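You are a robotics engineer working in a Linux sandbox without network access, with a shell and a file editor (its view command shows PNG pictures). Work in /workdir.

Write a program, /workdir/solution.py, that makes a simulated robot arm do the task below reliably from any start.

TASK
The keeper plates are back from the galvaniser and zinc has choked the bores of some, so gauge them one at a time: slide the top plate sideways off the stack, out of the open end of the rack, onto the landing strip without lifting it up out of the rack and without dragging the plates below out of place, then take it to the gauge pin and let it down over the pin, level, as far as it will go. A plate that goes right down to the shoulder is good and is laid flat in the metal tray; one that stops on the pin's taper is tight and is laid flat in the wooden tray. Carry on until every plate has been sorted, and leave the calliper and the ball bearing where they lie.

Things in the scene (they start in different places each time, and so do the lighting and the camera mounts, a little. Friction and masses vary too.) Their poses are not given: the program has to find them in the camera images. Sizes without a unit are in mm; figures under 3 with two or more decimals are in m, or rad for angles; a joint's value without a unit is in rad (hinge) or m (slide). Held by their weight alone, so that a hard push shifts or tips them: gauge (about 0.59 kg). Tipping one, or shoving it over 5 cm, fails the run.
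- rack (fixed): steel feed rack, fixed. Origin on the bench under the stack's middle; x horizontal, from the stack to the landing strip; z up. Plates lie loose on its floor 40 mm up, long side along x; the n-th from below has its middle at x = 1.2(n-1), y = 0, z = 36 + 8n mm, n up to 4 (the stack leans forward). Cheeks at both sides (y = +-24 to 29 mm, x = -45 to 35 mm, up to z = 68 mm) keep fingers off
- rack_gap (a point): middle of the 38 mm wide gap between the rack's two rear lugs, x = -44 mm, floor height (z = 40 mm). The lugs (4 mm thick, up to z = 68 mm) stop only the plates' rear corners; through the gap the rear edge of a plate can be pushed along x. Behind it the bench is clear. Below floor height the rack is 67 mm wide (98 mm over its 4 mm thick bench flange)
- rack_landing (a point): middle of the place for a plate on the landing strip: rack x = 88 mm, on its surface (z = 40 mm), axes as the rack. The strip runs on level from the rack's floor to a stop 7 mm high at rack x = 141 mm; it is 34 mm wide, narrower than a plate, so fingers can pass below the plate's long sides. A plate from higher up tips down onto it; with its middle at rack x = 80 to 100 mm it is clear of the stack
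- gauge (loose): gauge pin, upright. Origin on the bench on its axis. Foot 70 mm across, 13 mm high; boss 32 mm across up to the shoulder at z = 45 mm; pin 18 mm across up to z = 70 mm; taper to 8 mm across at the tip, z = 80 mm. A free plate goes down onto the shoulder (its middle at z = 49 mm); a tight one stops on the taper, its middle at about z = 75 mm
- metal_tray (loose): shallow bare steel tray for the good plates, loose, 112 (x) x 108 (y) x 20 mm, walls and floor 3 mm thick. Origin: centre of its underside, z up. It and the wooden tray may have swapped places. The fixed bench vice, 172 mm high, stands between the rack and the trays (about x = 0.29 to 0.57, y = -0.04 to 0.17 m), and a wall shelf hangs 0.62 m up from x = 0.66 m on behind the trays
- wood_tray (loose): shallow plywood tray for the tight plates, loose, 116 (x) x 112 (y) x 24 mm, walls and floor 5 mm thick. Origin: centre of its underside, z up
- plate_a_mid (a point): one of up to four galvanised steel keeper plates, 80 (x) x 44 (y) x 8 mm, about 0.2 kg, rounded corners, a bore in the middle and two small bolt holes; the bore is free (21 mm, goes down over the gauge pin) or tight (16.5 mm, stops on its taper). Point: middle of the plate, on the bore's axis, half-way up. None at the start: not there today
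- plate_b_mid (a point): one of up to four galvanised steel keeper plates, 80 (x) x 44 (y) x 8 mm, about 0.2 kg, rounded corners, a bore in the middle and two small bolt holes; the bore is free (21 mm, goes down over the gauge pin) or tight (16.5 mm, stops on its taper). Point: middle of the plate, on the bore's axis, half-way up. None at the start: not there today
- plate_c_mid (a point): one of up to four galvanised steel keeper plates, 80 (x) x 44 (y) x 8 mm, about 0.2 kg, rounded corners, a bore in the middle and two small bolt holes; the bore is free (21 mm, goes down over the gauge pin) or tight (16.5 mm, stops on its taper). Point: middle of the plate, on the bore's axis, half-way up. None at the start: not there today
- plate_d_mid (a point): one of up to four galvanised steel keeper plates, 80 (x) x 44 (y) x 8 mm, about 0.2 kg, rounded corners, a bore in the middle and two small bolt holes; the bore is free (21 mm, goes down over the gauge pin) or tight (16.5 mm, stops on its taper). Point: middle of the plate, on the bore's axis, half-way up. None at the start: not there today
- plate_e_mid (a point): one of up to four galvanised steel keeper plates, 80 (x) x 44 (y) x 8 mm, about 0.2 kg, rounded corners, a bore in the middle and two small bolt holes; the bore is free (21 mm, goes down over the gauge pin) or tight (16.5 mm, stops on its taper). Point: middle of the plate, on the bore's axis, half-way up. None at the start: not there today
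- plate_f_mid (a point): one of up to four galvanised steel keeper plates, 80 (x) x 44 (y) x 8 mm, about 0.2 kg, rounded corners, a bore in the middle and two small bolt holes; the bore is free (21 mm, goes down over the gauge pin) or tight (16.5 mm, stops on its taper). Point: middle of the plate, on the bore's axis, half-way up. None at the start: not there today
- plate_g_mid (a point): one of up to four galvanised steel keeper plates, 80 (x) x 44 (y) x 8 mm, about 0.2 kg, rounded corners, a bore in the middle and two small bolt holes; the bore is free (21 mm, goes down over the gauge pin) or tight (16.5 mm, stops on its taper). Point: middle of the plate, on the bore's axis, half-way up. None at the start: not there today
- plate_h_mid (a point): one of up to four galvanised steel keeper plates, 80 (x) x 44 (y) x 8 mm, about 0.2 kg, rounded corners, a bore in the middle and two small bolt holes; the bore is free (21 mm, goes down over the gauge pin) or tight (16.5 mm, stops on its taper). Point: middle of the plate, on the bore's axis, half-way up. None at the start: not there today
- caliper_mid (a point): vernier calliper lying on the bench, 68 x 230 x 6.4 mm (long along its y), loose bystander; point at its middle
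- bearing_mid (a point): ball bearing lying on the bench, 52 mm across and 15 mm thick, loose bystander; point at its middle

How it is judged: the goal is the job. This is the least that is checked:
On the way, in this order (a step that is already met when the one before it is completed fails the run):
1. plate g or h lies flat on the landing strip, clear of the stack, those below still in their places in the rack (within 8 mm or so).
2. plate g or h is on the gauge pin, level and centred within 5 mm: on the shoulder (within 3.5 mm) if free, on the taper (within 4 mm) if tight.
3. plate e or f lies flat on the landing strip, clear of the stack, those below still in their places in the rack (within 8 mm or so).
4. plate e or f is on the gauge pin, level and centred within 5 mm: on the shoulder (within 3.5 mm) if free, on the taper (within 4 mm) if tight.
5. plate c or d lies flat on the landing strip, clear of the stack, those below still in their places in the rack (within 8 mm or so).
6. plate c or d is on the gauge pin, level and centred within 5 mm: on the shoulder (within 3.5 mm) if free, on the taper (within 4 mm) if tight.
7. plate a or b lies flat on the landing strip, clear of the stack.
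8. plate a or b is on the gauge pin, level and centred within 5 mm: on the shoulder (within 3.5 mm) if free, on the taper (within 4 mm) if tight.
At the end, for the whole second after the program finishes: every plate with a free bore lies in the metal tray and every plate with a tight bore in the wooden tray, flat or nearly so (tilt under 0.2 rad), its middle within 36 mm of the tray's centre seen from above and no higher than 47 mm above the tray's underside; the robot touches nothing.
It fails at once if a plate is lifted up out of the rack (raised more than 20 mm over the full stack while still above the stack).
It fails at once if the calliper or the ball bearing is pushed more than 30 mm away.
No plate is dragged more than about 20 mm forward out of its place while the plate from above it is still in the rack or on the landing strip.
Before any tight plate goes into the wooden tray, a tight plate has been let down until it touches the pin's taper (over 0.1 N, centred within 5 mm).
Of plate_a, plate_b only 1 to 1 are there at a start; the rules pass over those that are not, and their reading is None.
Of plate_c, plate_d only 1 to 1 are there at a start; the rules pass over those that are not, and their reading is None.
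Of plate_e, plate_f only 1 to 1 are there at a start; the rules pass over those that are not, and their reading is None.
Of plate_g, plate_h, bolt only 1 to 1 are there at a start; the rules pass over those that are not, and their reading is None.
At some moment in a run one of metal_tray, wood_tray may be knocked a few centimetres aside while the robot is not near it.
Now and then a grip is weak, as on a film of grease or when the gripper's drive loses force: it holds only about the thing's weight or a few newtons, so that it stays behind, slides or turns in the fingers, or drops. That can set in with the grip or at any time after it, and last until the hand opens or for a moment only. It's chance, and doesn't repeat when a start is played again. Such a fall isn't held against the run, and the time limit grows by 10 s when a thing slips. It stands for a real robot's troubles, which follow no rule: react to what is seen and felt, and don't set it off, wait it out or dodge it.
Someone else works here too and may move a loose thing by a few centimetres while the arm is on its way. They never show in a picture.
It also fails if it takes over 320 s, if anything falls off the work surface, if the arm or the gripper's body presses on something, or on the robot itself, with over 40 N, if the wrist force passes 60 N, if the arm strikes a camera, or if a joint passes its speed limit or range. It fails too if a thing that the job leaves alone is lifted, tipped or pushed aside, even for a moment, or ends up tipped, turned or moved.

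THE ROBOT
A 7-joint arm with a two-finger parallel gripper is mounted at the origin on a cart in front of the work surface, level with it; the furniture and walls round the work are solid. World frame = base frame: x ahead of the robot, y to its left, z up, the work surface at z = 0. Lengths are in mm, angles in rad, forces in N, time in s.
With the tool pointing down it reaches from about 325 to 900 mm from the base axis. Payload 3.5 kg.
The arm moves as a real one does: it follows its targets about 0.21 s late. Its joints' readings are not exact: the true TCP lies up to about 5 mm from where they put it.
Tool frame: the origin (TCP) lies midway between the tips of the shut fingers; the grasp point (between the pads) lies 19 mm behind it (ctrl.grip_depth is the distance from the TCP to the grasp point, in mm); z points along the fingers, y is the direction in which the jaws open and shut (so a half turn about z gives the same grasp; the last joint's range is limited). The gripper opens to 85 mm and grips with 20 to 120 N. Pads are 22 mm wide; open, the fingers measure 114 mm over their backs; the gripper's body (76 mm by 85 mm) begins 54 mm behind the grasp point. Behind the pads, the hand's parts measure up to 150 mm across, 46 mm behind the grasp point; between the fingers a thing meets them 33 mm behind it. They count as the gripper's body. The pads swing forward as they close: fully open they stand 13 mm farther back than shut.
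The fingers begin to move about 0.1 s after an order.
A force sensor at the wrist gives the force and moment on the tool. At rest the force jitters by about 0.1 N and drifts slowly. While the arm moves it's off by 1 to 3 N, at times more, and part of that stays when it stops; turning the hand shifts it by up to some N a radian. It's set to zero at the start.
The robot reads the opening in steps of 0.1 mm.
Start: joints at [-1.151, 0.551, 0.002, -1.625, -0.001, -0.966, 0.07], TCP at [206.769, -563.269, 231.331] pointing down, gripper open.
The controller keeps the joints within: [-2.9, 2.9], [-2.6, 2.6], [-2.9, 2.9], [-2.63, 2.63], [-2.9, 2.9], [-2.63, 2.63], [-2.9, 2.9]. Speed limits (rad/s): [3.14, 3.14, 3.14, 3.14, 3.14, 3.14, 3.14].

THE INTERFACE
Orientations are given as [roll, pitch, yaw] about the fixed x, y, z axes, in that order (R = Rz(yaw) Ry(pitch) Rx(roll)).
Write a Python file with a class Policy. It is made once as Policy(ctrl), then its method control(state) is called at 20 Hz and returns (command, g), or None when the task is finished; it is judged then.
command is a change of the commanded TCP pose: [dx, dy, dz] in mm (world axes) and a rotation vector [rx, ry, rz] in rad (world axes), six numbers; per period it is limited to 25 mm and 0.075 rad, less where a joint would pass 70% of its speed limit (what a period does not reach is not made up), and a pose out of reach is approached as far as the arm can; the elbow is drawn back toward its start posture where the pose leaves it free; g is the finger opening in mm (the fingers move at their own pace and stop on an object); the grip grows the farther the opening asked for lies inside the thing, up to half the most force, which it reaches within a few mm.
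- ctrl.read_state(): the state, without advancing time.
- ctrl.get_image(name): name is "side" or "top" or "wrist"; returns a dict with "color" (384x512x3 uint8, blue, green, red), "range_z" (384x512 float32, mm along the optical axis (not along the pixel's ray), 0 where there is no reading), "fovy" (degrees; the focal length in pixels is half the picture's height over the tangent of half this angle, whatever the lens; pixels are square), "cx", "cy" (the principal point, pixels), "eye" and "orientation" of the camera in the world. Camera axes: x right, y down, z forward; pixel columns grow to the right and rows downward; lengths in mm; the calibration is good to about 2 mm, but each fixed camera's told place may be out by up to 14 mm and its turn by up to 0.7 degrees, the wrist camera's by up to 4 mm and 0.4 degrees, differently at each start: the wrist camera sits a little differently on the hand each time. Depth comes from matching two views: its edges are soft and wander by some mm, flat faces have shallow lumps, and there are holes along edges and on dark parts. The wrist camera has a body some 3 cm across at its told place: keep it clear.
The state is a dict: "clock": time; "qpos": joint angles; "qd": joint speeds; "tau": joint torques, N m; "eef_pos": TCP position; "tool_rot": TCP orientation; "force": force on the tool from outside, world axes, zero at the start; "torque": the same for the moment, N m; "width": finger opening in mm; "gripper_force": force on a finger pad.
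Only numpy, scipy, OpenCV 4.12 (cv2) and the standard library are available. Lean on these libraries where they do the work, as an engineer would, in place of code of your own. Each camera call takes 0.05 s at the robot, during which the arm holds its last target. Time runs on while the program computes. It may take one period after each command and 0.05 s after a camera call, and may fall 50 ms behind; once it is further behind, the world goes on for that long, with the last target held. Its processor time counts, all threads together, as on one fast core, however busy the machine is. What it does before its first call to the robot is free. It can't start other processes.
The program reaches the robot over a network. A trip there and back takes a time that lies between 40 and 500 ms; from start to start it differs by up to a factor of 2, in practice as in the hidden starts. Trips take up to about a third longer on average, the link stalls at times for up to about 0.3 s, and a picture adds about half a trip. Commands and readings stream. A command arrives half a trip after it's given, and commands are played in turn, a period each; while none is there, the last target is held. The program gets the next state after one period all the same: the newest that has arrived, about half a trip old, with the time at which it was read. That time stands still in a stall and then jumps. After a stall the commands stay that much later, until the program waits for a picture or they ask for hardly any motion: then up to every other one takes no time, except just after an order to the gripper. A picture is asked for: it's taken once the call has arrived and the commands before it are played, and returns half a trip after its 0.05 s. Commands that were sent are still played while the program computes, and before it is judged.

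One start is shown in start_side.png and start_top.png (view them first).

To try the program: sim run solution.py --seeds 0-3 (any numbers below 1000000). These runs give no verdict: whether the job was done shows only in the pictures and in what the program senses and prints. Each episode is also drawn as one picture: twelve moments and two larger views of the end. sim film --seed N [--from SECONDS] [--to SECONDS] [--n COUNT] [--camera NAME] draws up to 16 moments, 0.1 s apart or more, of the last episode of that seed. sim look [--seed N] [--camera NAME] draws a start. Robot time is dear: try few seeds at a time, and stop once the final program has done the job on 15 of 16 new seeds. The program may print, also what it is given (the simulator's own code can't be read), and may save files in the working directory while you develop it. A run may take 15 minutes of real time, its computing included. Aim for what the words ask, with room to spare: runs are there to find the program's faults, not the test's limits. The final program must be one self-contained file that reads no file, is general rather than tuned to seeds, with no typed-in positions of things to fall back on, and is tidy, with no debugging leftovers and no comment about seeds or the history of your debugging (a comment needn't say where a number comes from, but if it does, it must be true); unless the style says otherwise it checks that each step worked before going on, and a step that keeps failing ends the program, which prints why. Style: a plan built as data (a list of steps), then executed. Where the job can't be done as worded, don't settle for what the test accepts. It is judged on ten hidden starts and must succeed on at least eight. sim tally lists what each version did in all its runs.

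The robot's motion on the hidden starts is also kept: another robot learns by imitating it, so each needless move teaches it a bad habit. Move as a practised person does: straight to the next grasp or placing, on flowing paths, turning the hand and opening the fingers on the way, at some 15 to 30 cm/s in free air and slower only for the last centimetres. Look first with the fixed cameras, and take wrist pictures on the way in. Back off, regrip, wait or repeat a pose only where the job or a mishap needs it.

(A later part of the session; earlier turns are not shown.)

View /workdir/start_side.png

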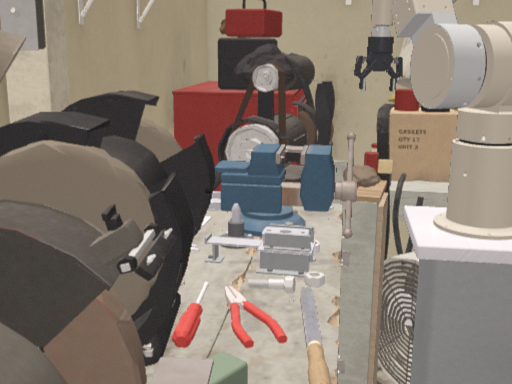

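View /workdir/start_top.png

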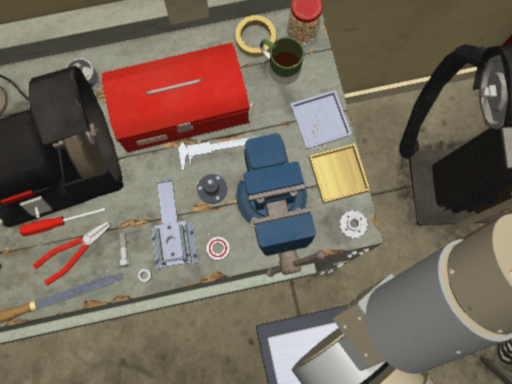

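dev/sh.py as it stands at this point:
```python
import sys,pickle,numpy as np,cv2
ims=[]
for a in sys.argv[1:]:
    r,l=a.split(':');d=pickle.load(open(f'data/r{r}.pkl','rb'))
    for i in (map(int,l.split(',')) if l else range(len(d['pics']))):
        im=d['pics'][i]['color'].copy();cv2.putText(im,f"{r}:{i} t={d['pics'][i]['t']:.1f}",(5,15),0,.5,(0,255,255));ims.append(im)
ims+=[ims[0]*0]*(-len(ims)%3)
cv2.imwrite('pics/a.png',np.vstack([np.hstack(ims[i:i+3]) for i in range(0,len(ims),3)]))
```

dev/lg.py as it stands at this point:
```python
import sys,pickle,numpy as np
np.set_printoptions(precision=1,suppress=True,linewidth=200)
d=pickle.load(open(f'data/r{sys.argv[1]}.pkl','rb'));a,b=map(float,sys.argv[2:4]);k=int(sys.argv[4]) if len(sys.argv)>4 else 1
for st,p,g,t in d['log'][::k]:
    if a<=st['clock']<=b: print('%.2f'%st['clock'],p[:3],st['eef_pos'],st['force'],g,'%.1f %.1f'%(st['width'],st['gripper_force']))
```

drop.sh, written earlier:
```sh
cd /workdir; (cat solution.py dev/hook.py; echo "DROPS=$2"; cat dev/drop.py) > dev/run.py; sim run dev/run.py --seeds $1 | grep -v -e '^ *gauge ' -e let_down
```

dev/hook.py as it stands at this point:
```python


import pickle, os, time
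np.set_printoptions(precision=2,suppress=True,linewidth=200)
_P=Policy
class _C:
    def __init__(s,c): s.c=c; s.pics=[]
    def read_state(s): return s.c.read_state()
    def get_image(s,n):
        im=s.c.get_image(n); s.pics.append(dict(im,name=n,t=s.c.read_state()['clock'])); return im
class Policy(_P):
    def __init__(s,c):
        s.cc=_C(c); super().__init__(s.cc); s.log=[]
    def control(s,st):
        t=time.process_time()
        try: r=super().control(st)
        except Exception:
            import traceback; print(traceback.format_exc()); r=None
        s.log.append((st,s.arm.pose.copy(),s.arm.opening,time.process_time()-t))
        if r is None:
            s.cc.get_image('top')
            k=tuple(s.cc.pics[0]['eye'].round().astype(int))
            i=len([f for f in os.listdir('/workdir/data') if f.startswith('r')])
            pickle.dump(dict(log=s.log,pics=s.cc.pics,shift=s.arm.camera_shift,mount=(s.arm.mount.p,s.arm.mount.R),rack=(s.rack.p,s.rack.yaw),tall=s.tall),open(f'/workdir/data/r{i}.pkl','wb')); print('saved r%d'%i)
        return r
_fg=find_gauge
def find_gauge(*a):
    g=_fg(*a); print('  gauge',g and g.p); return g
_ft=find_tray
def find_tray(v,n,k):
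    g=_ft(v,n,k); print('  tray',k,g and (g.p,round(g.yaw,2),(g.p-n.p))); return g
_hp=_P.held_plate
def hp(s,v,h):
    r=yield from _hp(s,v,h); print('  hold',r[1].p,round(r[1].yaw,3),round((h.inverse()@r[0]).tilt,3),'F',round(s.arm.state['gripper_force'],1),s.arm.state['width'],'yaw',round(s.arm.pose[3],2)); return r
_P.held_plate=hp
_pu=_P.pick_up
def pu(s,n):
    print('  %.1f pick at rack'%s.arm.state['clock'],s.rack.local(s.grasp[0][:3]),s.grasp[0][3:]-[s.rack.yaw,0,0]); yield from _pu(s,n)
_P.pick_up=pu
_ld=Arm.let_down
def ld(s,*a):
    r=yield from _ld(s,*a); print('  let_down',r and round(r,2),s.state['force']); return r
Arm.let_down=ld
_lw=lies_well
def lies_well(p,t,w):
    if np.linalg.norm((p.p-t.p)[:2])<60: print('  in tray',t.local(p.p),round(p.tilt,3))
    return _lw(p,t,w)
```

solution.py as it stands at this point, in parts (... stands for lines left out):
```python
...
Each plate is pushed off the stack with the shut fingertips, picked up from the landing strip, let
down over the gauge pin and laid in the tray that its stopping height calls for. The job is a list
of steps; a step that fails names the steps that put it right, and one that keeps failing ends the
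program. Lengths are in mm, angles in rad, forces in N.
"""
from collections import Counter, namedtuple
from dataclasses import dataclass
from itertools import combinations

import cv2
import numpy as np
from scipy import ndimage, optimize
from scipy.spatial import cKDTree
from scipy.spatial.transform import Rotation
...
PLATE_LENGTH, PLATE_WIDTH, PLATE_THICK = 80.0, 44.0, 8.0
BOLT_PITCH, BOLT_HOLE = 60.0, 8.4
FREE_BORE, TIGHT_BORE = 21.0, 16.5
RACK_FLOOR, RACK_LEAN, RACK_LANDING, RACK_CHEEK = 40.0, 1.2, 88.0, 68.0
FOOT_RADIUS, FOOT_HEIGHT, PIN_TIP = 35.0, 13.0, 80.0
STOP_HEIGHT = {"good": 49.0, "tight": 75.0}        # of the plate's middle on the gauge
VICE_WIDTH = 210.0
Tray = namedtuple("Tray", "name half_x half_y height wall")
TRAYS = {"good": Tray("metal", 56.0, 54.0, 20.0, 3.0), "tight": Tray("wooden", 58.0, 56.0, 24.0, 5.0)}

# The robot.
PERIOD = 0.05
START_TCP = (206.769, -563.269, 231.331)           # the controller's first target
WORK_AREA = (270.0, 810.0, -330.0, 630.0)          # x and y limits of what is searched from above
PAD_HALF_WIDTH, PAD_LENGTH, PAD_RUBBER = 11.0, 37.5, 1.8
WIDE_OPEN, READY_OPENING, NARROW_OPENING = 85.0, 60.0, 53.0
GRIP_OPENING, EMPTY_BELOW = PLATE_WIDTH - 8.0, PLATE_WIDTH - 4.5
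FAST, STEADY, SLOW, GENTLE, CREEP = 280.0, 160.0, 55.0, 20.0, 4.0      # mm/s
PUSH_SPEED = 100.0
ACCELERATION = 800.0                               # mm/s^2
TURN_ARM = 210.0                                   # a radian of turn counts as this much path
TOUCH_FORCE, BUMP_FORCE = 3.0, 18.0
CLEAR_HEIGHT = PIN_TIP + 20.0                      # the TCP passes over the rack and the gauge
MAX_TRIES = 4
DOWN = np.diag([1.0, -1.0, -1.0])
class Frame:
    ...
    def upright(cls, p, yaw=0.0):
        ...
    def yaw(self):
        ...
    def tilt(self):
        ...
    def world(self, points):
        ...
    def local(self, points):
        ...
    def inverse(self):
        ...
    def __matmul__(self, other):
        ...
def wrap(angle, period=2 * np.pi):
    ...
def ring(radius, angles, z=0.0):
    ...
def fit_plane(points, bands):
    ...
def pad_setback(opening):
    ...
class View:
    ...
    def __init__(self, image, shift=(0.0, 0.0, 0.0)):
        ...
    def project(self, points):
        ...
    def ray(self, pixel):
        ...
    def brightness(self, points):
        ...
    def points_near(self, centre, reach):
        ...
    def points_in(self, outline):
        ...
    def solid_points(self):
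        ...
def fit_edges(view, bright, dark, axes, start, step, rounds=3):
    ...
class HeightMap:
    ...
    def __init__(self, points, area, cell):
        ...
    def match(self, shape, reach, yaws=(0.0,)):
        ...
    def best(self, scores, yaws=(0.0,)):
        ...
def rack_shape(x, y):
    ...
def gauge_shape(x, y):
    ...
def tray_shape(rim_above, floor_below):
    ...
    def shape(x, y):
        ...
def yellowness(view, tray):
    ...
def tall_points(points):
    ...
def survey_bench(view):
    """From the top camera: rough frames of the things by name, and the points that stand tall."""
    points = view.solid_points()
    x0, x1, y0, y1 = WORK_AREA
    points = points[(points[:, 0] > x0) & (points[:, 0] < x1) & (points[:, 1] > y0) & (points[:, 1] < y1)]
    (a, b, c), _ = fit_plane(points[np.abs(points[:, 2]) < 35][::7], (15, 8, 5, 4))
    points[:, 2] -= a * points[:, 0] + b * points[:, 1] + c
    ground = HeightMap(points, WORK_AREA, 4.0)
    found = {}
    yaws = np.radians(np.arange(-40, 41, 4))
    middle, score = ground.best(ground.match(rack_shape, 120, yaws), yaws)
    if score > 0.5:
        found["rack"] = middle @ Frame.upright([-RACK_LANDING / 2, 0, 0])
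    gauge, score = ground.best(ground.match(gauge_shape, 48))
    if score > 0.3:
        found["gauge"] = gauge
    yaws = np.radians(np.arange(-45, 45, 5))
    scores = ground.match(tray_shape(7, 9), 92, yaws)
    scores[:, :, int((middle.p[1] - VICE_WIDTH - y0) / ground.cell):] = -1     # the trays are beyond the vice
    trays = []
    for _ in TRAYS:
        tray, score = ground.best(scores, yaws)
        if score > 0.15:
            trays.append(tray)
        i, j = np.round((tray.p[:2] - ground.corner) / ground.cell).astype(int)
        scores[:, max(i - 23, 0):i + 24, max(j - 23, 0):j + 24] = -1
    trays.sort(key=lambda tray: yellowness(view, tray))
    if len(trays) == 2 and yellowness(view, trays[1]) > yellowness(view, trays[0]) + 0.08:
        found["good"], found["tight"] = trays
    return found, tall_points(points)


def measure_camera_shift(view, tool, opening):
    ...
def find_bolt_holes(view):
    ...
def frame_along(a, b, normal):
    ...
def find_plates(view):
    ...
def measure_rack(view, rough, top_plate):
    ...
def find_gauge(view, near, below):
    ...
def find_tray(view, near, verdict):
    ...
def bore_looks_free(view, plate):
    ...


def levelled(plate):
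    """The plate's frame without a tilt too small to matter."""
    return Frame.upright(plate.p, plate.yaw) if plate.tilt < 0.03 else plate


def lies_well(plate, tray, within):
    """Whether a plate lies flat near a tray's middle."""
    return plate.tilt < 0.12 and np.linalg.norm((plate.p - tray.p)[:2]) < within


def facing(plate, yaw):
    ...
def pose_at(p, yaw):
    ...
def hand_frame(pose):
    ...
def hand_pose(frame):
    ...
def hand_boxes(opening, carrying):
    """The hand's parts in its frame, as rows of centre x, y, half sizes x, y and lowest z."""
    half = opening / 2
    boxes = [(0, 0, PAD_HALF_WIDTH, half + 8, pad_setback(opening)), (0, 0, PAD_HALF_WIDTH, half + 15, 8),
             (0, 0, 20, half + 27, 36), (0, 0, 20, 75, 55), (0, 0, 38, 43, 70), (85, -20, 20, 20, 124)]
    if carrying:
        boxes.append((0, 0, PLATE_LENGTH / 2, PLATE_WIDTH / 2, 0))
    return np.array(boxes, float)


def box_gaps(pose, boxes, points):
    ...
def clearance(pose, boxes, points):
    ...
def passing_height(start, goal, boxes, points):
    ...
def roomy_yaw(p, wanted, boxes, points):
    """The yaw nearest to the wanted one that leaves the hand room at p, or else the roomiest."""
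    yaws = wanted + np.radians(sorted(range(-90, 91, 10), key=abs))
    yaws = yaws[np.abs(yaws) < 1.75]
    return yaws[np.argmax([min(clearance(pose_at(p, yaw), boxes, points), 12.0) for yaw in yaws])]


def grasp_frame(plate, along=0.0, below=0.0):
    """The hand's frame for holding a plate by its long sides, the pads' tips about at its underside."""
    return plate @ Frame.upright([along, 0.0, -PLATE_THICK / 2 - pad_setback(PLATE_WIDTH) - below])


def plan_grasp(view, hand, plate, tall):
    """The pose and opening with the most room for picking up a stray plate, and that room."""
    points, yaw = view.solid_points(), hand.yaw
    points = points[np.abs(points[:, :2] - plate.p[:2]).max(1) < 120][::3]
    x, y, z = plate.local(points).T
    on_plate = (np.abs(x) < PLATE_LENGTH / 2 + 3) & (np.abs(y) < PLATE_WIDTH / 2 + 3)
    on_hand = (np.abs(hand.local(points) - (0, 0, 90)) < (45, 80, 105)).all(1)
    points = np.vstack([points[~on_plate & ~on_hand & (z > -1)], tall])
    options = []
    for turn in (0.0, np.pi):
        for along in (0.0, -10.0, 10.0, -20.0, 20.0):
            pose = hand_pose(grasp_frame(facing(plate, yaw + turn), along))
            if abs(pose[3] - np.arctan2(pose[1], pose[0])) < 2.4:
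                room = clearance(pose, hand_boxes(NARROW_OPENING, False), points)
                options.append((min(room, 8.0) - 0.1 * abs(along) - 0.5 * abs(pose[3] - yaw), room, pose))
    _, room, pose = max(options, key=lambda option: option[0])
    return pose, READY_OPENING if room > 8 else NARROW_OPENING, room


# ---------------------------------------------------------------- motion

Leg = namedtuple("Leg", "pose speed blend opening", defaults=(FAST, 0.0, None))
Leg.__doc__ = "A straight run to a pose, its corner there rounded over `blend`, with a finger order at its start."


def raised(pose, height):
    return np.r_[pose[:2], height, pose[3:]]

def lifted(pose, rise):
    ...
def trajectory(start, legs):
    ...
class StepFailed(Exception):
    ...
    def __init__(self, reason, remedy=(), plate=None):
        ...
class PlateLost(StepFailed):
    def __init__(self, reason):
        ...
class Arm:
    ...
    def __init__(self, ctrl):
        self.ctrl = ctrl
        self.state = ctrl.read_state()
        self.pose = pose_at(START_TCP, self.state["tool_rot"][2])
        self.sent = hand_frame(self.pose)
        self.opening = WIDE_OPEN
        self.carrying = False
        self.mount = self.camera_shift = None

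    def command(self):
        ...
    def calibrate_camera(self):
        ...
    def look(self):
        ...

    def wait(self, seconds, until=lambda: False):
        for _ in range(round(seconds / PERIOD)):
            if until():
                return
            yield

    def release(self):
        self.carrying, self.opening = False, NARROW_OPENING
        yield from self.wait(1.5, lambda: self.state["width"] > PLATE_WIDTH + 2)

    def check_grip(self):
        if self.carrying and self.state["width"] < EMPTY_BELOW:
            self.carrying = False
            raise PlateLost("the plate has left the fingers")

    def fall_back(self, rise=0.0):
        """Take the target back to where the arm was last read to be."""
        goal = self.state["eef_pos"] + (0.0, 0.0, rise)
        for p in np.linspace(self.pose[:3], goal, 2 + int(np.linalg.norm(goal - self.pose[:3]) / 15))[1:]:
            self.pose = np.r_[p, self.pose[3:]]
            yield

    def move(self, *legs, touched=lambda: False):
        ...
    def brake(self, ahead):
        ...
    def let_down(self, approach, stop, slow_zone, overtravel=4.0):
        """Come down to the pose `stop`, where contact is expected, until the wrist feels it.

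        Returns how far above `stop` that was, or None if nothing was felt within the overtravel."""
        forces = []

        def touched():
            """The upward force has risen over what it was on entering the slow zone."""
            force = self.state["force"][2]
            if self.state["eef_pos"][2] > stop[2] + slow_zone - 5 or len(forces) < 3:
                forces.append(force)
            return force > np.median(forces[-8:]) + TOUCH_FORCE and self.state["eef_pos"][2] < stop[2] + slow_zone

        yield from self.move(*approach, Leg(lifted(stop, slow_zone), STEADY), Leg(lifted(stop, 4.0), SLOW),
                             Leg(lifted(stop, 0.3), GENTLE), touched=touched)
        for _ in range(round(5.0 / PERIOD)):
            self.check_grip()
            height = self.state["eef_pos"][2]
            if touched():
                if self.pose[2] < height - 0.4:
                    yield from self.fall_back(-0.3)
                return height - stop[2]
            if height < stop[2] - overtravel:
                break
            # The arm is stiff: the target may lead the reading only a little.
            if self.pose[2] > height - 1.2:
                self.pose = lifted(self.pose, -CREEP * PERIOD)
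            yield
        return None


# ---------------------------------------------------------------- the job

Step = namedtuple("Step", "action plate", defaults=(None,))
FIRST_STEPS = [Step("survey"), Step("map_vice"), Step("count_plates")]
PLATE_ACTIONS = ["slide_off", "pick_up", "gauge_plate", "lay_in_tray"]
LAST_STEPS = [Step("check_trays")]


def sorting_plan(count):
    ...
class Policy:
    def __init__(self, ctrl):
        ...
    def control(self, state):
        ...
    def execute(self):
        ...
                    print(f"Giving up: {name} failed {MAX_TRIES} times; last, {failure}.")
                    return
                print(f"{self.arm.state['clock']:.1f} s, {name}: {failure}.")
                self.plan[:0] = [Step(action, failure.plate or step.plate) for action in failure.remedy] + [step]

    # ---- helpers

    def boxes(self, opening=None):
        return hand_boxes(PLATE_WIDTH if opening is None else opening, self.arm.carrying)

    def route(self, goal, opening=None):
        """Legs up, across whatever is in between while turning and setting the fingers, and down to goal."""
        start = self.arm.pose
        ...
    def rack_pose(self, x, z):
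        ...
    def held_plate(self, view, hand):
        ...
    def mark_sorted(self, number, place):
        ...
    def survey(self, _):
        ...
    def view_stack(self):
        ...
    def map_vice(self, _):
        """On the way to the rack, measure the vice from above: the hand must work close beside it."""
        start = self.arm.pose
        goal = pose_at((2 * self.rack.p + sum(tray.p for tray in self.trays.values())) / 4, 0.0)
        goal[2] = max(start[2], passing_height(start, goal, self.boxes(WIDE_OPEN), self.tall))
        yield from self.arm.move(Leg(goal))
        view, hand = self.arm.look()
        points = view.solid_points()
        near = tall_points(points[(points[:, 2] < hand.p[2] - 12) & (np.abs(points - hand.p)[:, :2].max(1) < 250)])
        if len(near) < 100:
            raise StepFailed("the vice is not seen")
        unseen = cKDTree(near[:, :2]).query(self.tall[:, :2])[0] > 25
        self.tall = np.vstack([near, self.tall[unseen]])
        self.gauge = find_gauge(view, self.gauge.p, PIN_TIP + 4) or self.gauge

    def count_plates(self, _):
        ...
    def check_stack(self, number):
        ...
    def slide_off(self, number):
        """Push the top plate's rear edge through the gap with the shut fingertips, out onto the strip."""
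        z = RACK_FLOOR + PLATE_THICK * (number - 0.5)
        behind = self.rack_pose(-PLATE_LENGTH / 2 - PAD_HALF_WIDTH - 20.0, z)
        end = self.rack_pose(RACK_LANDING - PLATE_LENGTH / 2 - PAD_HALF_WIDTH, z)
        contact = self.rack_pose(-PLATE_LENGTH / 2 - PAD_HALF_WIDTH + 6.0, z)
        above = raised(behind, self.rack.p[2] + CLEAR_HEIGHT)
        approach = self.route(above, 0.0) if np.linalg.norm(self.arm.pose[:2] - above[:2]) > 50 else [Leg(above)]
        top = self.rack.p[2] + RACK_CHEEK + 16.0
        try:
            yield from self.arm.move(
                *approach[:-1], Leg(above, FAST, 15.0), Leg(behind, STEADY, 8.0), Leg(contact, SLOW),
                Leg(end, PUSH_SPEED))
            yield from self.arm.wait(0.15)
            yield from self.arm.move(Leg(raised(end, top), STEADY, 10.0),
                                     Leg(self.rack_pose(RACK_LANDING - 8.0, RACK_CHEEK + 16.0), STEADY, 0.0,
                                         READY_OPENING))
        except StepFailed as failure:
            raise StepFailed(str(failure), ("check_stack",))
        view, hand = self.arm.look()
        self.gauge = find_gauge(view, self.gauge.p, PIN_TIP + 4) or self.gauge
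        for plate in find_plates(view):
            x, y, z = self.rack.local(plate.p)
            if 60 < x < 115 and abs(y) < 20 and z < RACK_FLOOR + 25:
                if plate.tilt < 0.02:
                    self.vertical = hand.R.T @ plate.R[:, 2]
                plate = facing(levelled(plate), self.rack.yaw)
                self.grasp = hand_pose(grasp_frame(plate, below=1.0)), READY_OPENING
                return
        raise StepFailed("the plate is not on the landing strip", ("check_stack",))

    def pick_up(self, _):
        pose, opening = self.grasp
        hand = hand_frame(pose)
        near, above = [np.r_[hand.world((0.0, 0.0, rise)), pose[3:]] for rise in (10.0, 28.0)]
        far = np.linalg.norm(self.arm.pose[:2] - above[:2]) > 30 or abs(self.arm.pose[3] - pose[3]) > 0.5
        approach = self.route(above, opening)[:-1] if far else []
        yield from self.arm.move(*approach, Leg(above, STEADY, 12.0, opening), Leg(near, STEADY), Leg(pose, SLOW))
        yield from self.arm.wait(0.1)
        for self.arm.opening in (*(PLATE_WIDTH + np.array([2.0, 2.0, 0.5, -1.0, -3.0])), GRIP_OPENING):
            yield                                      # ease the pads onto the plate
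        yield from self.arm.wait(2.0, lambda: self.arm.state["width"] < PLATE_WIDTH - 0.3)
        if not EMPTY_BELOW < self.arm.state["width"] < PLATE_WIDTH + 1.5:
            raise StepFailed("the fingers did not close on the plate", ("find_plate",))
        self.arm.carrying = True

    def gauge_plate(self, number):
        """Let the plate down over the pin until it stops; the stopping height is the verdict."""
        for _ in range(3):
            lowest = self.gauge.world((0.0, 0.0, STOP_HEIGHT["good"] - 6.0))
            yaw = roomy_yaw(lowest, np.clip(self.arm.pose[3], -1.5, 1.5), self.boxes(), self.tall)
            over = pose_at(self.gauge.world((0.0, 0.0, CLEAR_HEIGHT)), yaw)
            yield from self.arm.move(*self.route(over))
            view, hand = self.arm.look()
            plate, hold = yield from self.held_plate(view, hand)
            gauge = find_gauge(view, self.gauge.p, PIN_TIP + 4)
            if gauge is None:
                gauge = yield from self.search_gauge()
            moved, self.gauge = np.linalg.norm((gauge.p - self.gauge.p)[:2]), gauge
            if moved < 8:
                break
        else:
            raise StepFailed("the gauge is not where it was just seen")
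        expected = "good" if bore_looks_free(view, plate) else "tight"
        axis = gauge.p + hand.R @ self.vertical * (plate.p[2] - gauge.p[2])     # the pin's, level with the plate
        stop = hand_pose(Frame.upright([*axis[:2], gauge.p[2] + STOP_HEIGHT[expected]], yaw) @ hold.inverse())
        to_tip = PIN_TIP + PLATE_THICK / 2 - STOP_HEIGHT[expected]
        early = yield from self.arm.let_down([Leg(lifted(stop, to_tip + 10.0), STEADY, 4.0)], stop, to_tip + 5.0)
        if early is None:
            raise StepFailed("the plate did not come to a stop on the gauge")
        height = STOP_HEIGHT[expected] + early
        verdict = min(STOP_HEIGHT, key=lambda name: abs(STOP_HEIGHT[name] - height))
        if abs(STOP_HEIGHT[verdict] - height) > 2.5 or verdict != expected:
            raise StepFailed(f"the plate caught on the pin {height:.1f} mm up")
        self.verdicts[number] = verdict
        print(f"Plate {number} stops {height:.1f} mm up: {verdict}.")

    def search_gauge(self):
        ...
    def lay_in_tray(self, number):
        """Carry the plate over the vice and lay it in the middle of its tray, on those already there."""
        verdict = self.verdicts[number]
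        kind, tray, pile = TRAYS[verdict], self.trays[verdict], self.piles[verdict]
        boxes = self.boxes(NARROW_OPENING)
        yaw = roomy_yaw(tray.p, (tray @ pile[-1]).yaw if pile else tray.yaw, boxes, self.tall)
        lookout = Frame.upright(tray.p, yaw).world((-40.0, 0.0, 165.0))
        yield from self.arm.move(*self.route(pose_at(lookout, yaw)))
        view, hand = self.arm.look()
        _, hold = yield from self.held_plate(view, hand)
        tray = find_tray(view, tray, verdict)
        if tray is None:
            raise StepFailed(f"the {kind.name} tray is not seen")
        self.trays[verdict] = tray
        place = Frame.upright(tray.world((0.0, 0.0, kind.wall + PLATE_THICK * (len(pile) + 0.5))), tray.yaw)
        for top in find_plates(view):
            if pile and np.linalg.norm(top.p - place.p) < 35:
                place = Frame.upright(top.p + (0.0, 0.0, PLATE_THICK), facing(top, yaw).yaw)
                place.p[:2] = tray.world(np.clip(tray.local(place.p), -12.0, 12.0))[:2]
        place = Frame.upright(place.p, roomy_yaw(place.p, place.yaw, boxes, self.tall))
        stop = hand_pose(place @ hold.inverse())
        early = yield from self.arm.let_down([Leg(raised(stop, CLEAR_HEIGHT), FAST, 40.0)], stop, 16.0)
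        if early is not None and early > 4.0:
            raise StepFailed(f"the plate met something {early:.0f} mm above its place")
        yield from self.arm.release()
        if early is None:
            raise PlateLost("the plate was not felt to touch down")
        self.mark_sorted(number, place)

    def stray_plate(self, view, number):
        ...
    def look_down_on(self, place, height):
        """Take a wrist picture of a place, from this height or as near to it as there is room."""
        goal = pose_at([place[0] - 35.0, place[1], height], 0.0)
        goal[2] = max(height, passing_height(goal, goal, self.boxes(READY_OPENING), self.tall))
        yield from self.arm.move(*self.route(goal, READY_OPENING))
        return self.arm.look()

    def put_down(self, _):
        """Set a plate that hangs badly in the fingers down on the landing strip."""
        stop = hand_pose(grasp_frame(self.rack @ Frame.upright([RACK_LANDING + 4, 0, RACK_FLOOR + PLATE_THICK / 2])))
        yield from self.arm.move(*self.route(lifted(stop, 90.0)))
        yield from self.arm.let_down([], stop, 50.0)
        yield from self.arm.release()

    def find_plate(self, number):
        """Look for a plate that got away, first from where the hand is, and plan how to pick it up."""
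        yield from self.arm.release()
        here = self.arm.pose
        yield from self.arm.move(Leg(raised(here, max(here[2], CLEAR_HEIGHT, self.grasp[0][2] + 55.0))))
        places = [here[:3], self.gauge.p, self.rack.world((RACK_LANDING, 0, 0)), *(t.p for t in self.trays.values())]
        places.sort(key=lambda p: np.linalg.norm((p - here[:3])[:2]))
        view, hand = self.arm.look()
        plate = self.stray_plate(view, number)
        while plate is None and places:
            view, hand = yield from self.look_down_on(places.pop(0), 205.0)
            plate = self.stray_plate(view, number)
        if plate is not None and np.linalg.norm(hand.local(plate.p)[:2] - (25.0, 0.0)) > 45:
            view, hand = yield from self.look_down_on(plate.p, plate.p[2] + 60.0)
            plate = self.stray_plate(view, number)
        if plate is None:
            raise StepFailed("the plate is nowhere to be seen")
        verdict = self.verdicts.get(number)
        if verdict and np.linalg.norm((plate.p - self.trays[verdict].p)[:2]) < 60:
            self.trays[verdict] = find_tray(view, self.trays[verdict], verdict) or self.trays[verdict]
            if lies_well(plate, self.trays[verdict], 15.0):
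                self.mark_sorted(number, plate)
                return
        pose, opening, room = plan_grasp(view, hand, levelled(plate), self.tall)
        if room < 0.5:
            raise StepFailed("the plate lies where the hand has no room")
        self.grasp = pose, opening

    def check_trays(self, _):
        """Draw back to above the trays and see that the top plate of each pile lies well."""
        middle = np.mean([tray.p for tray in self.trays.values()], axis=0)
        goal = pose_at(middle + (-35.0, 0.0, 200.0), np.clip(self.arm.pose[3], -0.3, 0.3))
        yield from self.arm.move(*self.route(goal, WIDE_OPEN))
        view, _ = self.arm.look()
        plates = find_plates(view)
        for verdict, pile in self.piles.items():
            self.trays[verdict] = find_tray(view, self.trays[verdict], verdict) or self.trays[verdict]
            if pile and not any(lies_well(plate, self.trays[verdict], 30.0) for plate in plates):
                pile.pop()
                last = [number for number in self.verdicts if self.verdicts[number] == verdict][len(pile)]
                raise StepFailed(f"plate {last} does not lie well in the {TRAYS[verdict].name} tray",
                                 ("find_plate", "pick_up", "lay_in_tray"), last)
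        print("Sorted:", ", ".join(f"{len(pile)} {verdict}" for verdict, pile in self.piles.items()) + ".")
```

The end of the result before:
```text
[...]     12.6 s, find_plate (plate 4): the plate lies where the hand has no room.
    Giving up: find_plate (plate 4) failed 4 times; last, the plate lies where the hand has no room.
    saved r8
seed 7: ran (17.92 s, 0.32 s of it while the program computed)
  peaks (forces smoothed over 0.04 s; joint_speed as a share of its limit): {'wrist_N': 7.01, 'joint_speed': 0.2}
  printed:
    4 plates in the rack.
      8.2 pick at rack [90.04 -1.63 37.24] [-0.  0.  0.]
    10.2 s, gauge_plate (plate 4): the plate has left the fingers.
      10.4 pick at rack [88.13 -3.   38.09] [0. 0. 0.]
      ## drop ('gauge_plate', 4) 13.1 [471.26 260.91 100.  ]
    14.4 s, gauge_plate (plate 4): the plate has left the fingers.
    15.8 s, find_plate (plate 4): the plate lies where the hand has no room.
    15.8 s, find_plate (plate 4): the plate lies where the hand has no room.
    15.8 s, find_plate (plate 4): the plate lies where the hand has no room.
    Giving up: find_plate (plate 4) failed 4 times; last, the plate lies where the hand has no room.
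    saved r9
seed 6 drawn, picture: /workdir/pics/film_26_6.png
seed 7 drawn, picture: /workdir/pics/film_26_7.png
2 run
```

```bash
cd /workdir; python3 dev/sh.py 8:4,5,6 9:5,6,7; python3 dev/lg.py 9 9.3 10.3; python3 - <<'E'
import pickle
from solution import *
np.set_printoptions(precision=2,suppress=True,linewidth=200)
for r,i in ((8,6),(9,7)):
    d=pickle.load(open(f'data/r{r}.pkl','rb'));v=View(d['pics'][i],d['shift']);print([(p.p,p.yaw,p.R[:,2]) for p in find_plates(v)],d['rack'])
E
```

View /workdir/pics/a.png

```text
9.32 [477.4 324.7  34.7] [477.5 324.6  35.5] [-0.2  0.1 -0.2] 36.0 48.1 0.0
9.38 [477.4 324.7  34.7] [477.6 324.7  35.5] [-0.6  0.1 -0. ] 36.0 44.6 0.0
9.43 [477.4 324.7  36. ] [477.9 325.   35.6] [ 0.5  0.7 -1.9] 36.0 43.4 18.8
9.47 [477.4 324.7  38.5] [478.3 325.3  35.9] [1.2 1.5 2.2] 36.0 42.2 57.4
9.53 [477.4 324.7  43.2] [478.3 325.2  35.9] [-1.6  0.5  7.9] 36.0 42.1 60.6
9.57 [477.4 324.7  49.8] [478.3 325.2  35.9] [-1.2  0.6  7.6] 36.0 42.1 60.5
9.62 [477.4 324.7  58.3] [478.3 325.2  35.9] [-1.   0.6  5.3] 36.0 42.1 60.3
9.68 [477.4 324.7  68.7] [478.2 325.2  35.9] [ 0.7  0.9 -0.5] 36.0 42.1 60.9
9.72 [477.4 324.7  80.9] [476.7 324.4  36.3] [-0.9 -0.4 -2.9] 36.0 43.3 20.7
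9.78 [477.4 324.7  94.5] [475.8 323.8  38.8] [-0.7 -0.  -2.9] 36.0 43.4 13.8
9.82 [477.3 324.3 108.1] [476.  323.8  43.7] [-0.1 -0.6 -1. ] 36.0 43.3 1.1
9.88 [477.2 323.1 119.1] [476.5 323.9  50.6] [ 0.5  0.4 -0.9] 36.0 36.7 0.0
9.92 [477.1 321.6 127.1] [476.8 324.1  57.8] [ 0.5 -0.4 -0.8] 36.0 36.1 0.0
9.97 [477.  320.2 133. ] [477.2 324.4  69.9] [ 0.1  0.1 -1.2] 36.0 36.0 0.0
10.03 [476.9 318.8 136.6] [477.5 324.6  81.5] [-0.5  1.6 -0.8] 36.0 36.0 0.0
10.07 [476.8 318.  138.9] [478.  324.7  93.8] [-1.1  0.7 -1.1] 36.0 36.0 0.0
10.12 [476.8 317.7 139.8] [478.5 324.5 105.7] [0.5 1.1 0.1] 36.0 36.0 0.0
10.18 [476.8 317.7 139.8] [478.9 323.7 116.1] [-0.2  0.   0.2] 53.0 36.0 0.0
10.22 [476.8 317.7 139.8] [478.9 322.6 124.5] [-0.1  1.7 -0. ] 53.0 36.0 0.0
10.28 [476.8 317.7 139.8] [478.7 321.3 130.8] [-0.2  0.1  0.6] 53.0 36.0 0.0
[(array([507.05, 266.6 ,   0.9 ]), np.float64(-3.03207777056315), array([0.  , 0.01, 1.  ]))] (array([385.04, 322.8 ,  -3.06]), np.float64(-0.04735708827989072))
[(array([484.48, 276.89,   1.7 ]), np.float64(2.796724219406722), array([0.01, 0.01, 1.  ]))] (array([387.74, 333.49,  -2.54]), np.float64(-0.07986272483187301))
```

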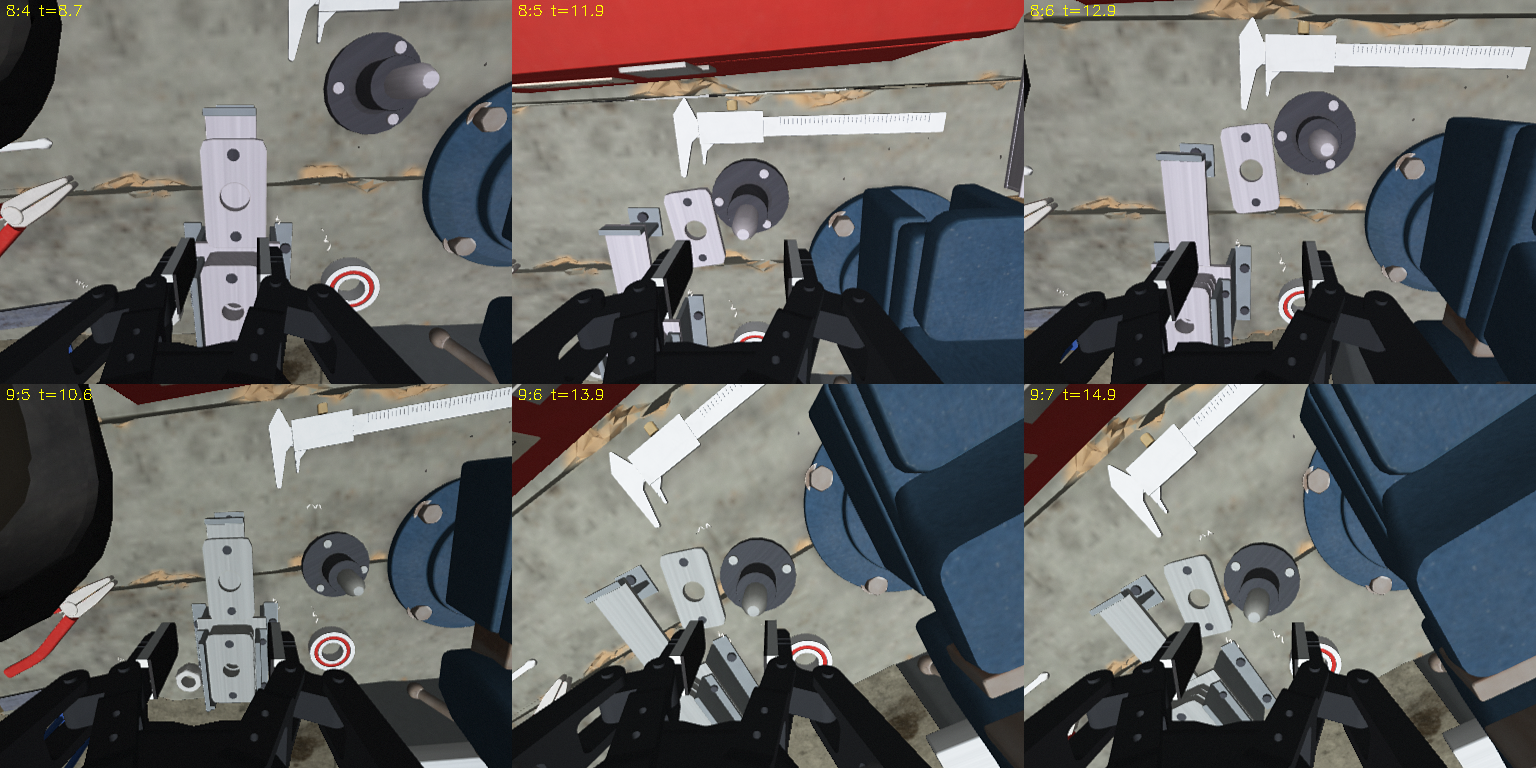

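```bash
cd /workdir; python3 - <<'E'
s=open('solution.py').read()
def R(a,b):
    global s
    assert s.count(a)==1,a
    s=s.replace(a,b)
def RB(a,b,new):
    global s
    i=s.index(a);j=s.index(b,i);s=s[:i]+new+s[j:]
R("GRIP_OPENING, EMPTY_BELOW = PLATE_WIDTH - 8.0, PLATE_WIDTH - 4.5\n","SQUEEZE = 8.0                                      # how far inside a plate the fingers are ordered\n")
RB("    half = opening / 2\n","    if carrying:",'''    half, tip = opening / 2, pad_setback(opening)
    boxes = [(0, 0, PAD_HALF_WIDTH, half + 8, tip), (0, 0, PAD_HALF_WIDTH, half + 15, tip + 7),
             (0, 0, 20, half + 30, tip + 39), (0, 0, 20, min(half + 50, 75), 58),     # finger links
             (0, 0, 38, 43, 70), (85, -20, 20, 20, 124)]                              # body, camera
''')
RB("def grasp_frame(","    points, yaw =",'''Grasp = namedtuple("Grasp", "pose width opening room")


def grasp_pose(plate, width=PLATE_WIDTH, along=0.0, below=0.0):
    """The pose with the jaws along the frame's y and the pads' tips about at the plate's underside."""
    return hand_pose(plate @ Frame.upright([along, 0.0, -PLATE_THICK / 2 - pad_setback(width) - below]))


def plan_grasp(view, hand, plate, tall):
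    """The grasp with the most room for a stray plate: by its long sides, or failing that by its ends."""
''')
R("    points, yaw = view.solid_points(), hand.yaw\n","    points = view.solid_points()\n")
RB("    options = []\n","\n\n# ---------------------------------------------------------------- motion",'''    for width, opening, turns, offsets in (
            (PLATE_WIDTH, PLATE_WIDTH + 7, (0.0, np.pi), (0.0, -8.0, 8.0, -16.0, 16.0, -24.0, 24.0)),
            (PLATE_LENGTH, WIDE_OPEN, (-np.pi / 2, np.pi / 2), (0.0, -6.0, 6.0))):
        options = []
        for turn, along in product(turns, offsets):
            pose = grasp_pose(plate @ Frame.upright([0, 0, 0], turn), width, along)
            if abs(pose[3] - np.arctan2(pose[1], pose[0])) < 2.4:
                room = clearance(pose, hand_boxes(opening, False), points)
                if room > 1.0:
                    merit = min(room, 6.0) - 0.15 * abs(along) - 0.5 * abs(pose[3] - hand.yaw)
                    options.append((merit, Grasp(pose, width, opening, min(room, opening - width))))
        if options:
            return max(options, key=lambda option: option[0])[1]
    return None
''')
R("import combinations","import combinations, product")
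R("        self.carrying = False\n        self.mount","        self.held = None                               # width of what is carried\n        self.mount")
RB("    def release(self)","    def fall_back",'''    def grip(self, width):
        """Ease the pads onto something this wide; return whether they hold it."""
        for inside in (-2.0, -2.0, -0.5, 1.0, 3.0, SQUEEZE):
            self.opening = width - inside
            yield
        yield from self.wait(2.0, lambda: self.state["width"] < width - 0.3)
        self.held = width if -SQUEEZE * 0.6 < self.state["width"] - width < 1.5 else None
        return self.held is not None

    def release(self):
        width, self.held = self.held or PLATE_WIDTH, None
        self.opening = min(width + RELEASE_GAP, WIDE_OPEN)
        yield from self.wait(1.5, lambda: self.state["width"] > width + 2)

    def check_grip(self):
        if self.held and self.state["width"] < self.held - SQUEEZE * 0.6:
            self.held = None
            raise PlateLost("the plate has left the fingers")

''')
R("WIDE_OPEN, READY_OPENING, NARROW_OPENING = 85.0, 60.0, 53.0","WIDE_OPEN, READY_OPENING, RELEASE_GAP = 85.0, 60.0, 9.0")
R("self.boxes(NARROW_OPENING)","self.boxes(PLATE_WIDTH + RELEASE_GAP)")
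RB("        for _ in range(round(5.0 / PERIOD)):","\n\n# ---------------------------------------------------------------- the job",'''        felt = yield from self.feel_down(stop[2] - overtravel, touched)
        return self.state["eef_pos"][2] - stop[2] if felt else None

    def feel_down(self, lowest, touched):
        """Creep along the fingers until touched() holds (True) or the TCP is down at `lowest` (False)."""
        down = np.r_[-hand_frame(self.pose).R[:, 2], 0.0, 0.0, 0.0]
        for _ in range(round(12.0 / PERIOD)):
            self.check_grip()
            height = self.state["eef_pos"][2]
            if touched():
                if self.pose[2] < height - 0.4:
                    yield from self.fall_back(-0.3)
                return True
            if height < lowest + 0.5:
                break
            # The arm is stiff: the target may lead the reading only a little.
            if self.pose[2] > max(height - 1.3, lowest - 0.2):
                self.pose = self.pose + down * CREEP * PERIOD
            yield
        return False
''')
R('''        return hand_boxes(PLATE_WIDTH if opening is None else opening, self.arm.carrying)''','''        return hand_boxes(max(self.arm.held or 0.0, opening), self.arm.held is not None)''')
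R("def boxes(self, opening=None)","def boxes(self, opening=0.0)")
R("self.grasp = hand_pose(grasp_frame(plate, below=1.0)), READY_OPENING","self.grasp = Grasp(grasp_pose(plate, below=1.0), PLATE_WIDTH, READY_OPENING, np.inf)")
RB("    def pick_up(self","    def gauge_plate",'''    def pick_up(self, _):
        """Take hold of the plate, feeling the way down where the fingers have little room."""
        pose, width, opening, room = self.grasp
        hand, arm = hand_frame(pose), self.arm
        near, above = [np.r_[hand.world((0.0, 0.0, rise)), pose[3:]] for rise in (11.0, 28.0)]
        if room == np.inf:                             # on the strip, right under the hand
            approach = [Leg(above, STEADY, 12.0, opening)]
        else:
            high = np.r_[hand.world((0.0, 0.0, max(30.0, CLEAR_HEIGHT - pose[2]))), pose[3:]]
            approach = self.route(high, opening)[:-1] + [Leg(high, FAST, 15.0, opening), Leg(above, STEADY)]
        try:
            yield from arm.move(*approach, Leg(near, STEADY if room > 6 else SLOW), Leg(pose if room > 6 else near, SLOW))
            yield from arm.wait(0.1)
            if room <= 6:
                rest = arm.state["force"][2]
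                yield from arm.feel_down(pose[2], lambda: arm.state["force"][2] > rest + 2 * TOUCH_FORCE)
                if arm.state["eef_pos"][2] > pose[2] + 3.5:
                    raise StepFailed("the fingers cannot get down beside the plate")
            if not (yield from arm.grip(width)):
                raise StepFailed("the fingers did not close on the plate")
        except StepFailed as failure:
            raise StepFailed(str(failure), ("find_plate",)) from None

''')
R('''raise StepFailed(str(failure), ("check_stack",))''','''raise StepFailed(str(failure), ("check_stack",)) from None''')
RB("    def put_down(self","        yield from self.arm.let_down([], stop",'''    def put_down(self, _):
        """Set a plate that is held badly down on the landing strip, to be taken anew."""
        middle = self.rack @ Frame.upright([RACK_LANDING + 4, 0, RACK_FLOOR + PLATE_THICK / 2])
        stop = grasp_pose(middle, self.arm.held)
        yield from self.arm.move(*self.route(lifted(stop, 70.0)))
''')
R("self.grasp[0][2] + 55.0","self.grasp.pose[2] + 55.0")
RB("            if lies_well(plate, self.trays[verdict], 15.0):","    def check_trays",'''            if lies_well(plate, self.trays[verdict]):
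                self.mark_sorted(number, plate)
                return
        grasp = plan_grasp(view, hand, levelled(plate), self.tall)
        if grasp is None:
            raise StepFailed("the plate lies where the hand has no room")
        self.grasp = grasp
        if grasp.width == PLATE_LENGTH:
            raise StepFailed("only the plate's ends can be reached", ("pick_up", "put_down"))

''')
R("lies_well(plate, self.trays[verdict], 30.0)","lies_well(plate, self.trays[verdict])")
R("def lies_well(plate, tray, within):","def lies_well(plate, tray):")
R("[:2]) < within","[:2]) < 31.0")
R("-12.0, 12.0))","-10.0, 10.0))")
R('''        yield from self.arm.release()
        here =''','''        yield from self.arm.release(max(self.arm.opening, PLATE_WIDTH))
        here =''' if 0 else '''        self.arm.opening = self.grasp.opening
        yield from self.arm.wait(0.4)
        here =''')
R("width, self.held = self.held or PLATE_WIDTH, None","width, self.held = self.held, None")
open('solution.py','w').write(s)
h=open('dev/hook.py').read()
h=h.replace("def lies_well(p,t,w)","def lies_well(p,t)").replace("_lw(p,t,w)","_lw(p,t)").replace("s.grasp[0][3:]-[s.rack.yaw,0,0])","s.grasp[0][3:]-[s.rack.yaw,0,0],s.grasp[1:])")
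h+='''_sp=_P.stray_plate
def sp(s,v,n):
    p=_sp(s,v,n); print('  stray',p and (p.p,round(p.yaw,2),p.R[:,2])); return p
_P.stray_plate=sp
'''
open('dev/hook.py','w').write(h)
E
bash dev/drop.sh 6-7 "{('gauge_plate',4):lambda p,s:p[1]<265,('lay_in_tray',4):lambda p,s:p[2]>120,('gauge_plate',3):lambda p,s:p[1]<230 and p[2]<92,('lay_in_tray',3):lambda p,s:p[1]<-50 and p[2]<110,('lay_in_tray',2):lambda p,s:p[1]<-40,('lay_in_tray',1):lambda p,s:p[1]<110}"
```

```text
seed 6: ran (96.28 s, 0.94 s of it while the program computed)
  peaks (forces smoothed over 0.04 s; joint_speed as a share of its limit): {'wrist_N': 30.76, 'joint_speed': 0.37}; upsets: ['metal_tray knocked at 20.5 s']
  printed:
    4 plates in the rack.
      8.5 pick at rack [86.02 -2.59 37.15] [0. 0. 0.] (44.0, 60.0, inf)
      ## drop ('gauge_plate', 4) 10.6 [506.19 262.57 100.  ]
    11.3 s, gauge_plate (plate 4): the plate has left the fingers.
      stray (array([506.61, 266.79,   0.75]), np.float64(-3.04), array([0., 0., 1.]))
      stray (array([507.15, 266.68,   0.87]), np.float64(-3.03), array([0.  , 0.01, 1.  ]))
    12.8 s, find_plate (plate 4): only the plate's ends can be reached.
      12.8 pick at rack [124.62 -50.26 -11.16] [-1.42  0.    0.  ] (80.0, 85.0, np.float64(3.406837996608772))
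      stray (array([477.65, 318.54,  40.99]), np.float64(-1.62), array([-0.,  0.,  1.]))
      25.3 pick at rack [92.72  0.16 38.01] [-1.57  0.    0.  ] (44.0, 51.0, 7.0)
      hold [0.73 0.01 5.46] -0.0 0.004 F 61.0 42.012 yaw -1.5
    Plate 4 stops 48.6 mm up: good.
      ## drop ('lay_in_tray', 4) 32.5 [539.78 208.04 128.64]
    33.2 s, lay_in_tray (plate 4): the plate has left the fingers.
      stray (array([538.76, 212.39,  45.63]), np.float64(1.48), array([0.  , 0.01, 1.  ]))
      stray (array([538.99, 212.46,  45.66]), np.float64(-1.66), array([0.01, 0.  , 1.  ]))
      35.5 pick at rack [ 158.97 -102.92   42.68] [1.53 0.   0.  ] (44.0, 51.0, 7.0)
      hold [0.43 0.01 5.15] 0.004 0.007 F 61.0 42.012 yaw 0.09
      tray good (array([608. , -14. ,  -3.4]), np.float64(0.09), array([ 6. , 60. , -3.4]))
      48.6 pick at rack [82.69 -0.43 37.23] [0. 0. 0.] (44.0, 60.0, inf)
      hold [-0.44 -0.02  5.98] 0.001 0.005 F 61.1 42.12 yaw -0.05
      ## drop ('gauge_plate', 3) 51.5 [539.19 211.94  89.04]
    52.3 s, gauge_plate (plate 3): the plate has left the fingers.
      stray (array([539.84, 217.24,  69.23]), np.float64(3.05), array([0.08, 0.21, 0.97]))
      53.1 pick at rack [159.18 -99.43  66.41] [-0.04 -0.22  0.08] (44.0, 51.0, 7.0)
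      hold [ 0.14 -0.01  5.2 ] 0.001 0.001 F 62.1 42.012 yaw -0.09
    Plate 3 stops 74.8 mm up: tight.
      hold [0.16 0.06 5.23] 0.001 0.001 F 62.1 42.012 yaw 0.09
      tray tight (array([470.  , -88.  ,  -3.01]), np.float64(0.09), array([-4.  , 10.  , -3.01]))
      ## drop ('lay_in_tray', 3) 61.8 [464.78 -89.98  99.9 ]
    62.5 s, lay_in_tray (plate 3): the plate has left the fingers.
      stray (array([468.43, -95.5 ,   6.46]), np.float64(-3.04), array([0.01, 0.  , 1.  ]))
      tray tight (array([470.  , -88.  ,  -2.48]), np.float64(0.09), array([0.  , 0.  , 0.53]))
      in tray [-2.21 -7.33  8.94] 0.008
      68.9 pick at rack [82.03 -1.03 37.19] [0. 0. 0.] (44.0, 60.0, inf)
      hold [-0.38 -0.02  6.06] 0.001 0.006 F 61.0 42.12 yaw -0.04
    Plate 2 stops 49.2 mm up: good.
      hold [-0.38  0.02  6.06] 0.001 0.005 F 61.1 42.12 yaw 0.09
      tray good (array([608.  , -14.  ,  -2.73]), np.float64(0.09), array([0.  , 0.  , 0.66]))
      83.3 pick at rack [86.71 -1.75 37.23] [0. 0. 0.] (44.0, 60.0, inf)
      hold [-0.4  -0.02  5.97] 0.001 0.007 F 61.0 42.12 yaw -0.05
    Plate 1 stops 74.7 mm up: tight.
      ## drop ('lay_in_tray', 1) 88.8 [511.7  105.7  199.61]
    89.5 s, lay_in_tray (plate 1): the plate has left the fingers.
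      stray None
      stray (array([540.83, 113.47, 135.  ]), np.float64(1.69), array([0., 0., 1.]))
      stray (array([541.14, 113.1 , 135.23]), np.float64(1.7), array([0., 0., 1.]))
    92.5 s, find_plate (plate 1): the plate lies where the hand has no room.
      stray (array([541.22, 113.  , 135.31]), np.float64(1.69), array([0., 0., 1.]))
    93.1 s, find_plate (plate 1): the plate lies where the hand has no room.
      stray (array([541.2 , 112.94, 135.32]), np.float64(1.69), array([0., 0., 1.]))
    93.8 s, find_plate (plate 1): the plate lies where the hand has no room.
      stray (array([541.18, 112.92, 135.33]), np.float64(1.69), array([0.  , 0.01, 1.  ]))
    Giving up: find_plate (plate 1) failed 4 times; last, the plate lies where the hand has no room.
    saved r11
seed 7: ran (16.17 s, 0.5 s of it while the program computed)
  peaks (forces smoothed over 0.04 s; joint_speed as a share of its limit): {'wrist_N': 6.89, 'joint_speed': 0.2}
  printed:
    4 plates in the rack.
      8.2 pick at rack [90.   -1.94 37.24] [0. 0. 0.] (44.0, 60.0, inf)
      ## drop ('gauge_plate', 4) 10.2 [471.33 252.61 100.  ]
    11.2 s, gauge_plate (plate 4): the plate has left the fingers.
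      stray (array([470.86, 293.49,   1.48]), np.float64(2.94), array([0.01, 0.01, 1.  ]))
      stray (array([471.55, 293.49,   1.74]), np.float64(2.93), array([0.01, 0.01, 1.  ]))
    12.7 s, find_plate (plate 4): the plate lies where the hand has no room.
      stray (array([471.73, 293.51,   1.77]), np.float64(2.93), array([0.  , 0.01, 1.  ]))
    13.3 s, find_plate (plate 4): the plate lies where the hand has no room.
      stray (array([471.71, 293.51,   1.82]), np.float64(2.93), array([0.  , 0.01, 1.  ]))
    13.9 s, find_plate (plate 4): the plate lies where the hand has no room.
      stray (array([471.72, 293.49,   1.83]), np.float64(2.93), array([0.  , 0.01, 1.  ]))
    Giving up: find_plate (plate 4) failed 4 times; last, the plate lies where the hand has no room.
    saved r10
seed 6 drawn, picture: /workdir/pics/film_28_6.png
seed 7 drawn, picture: /workdir/pics/film_28_7.png
2 run
```

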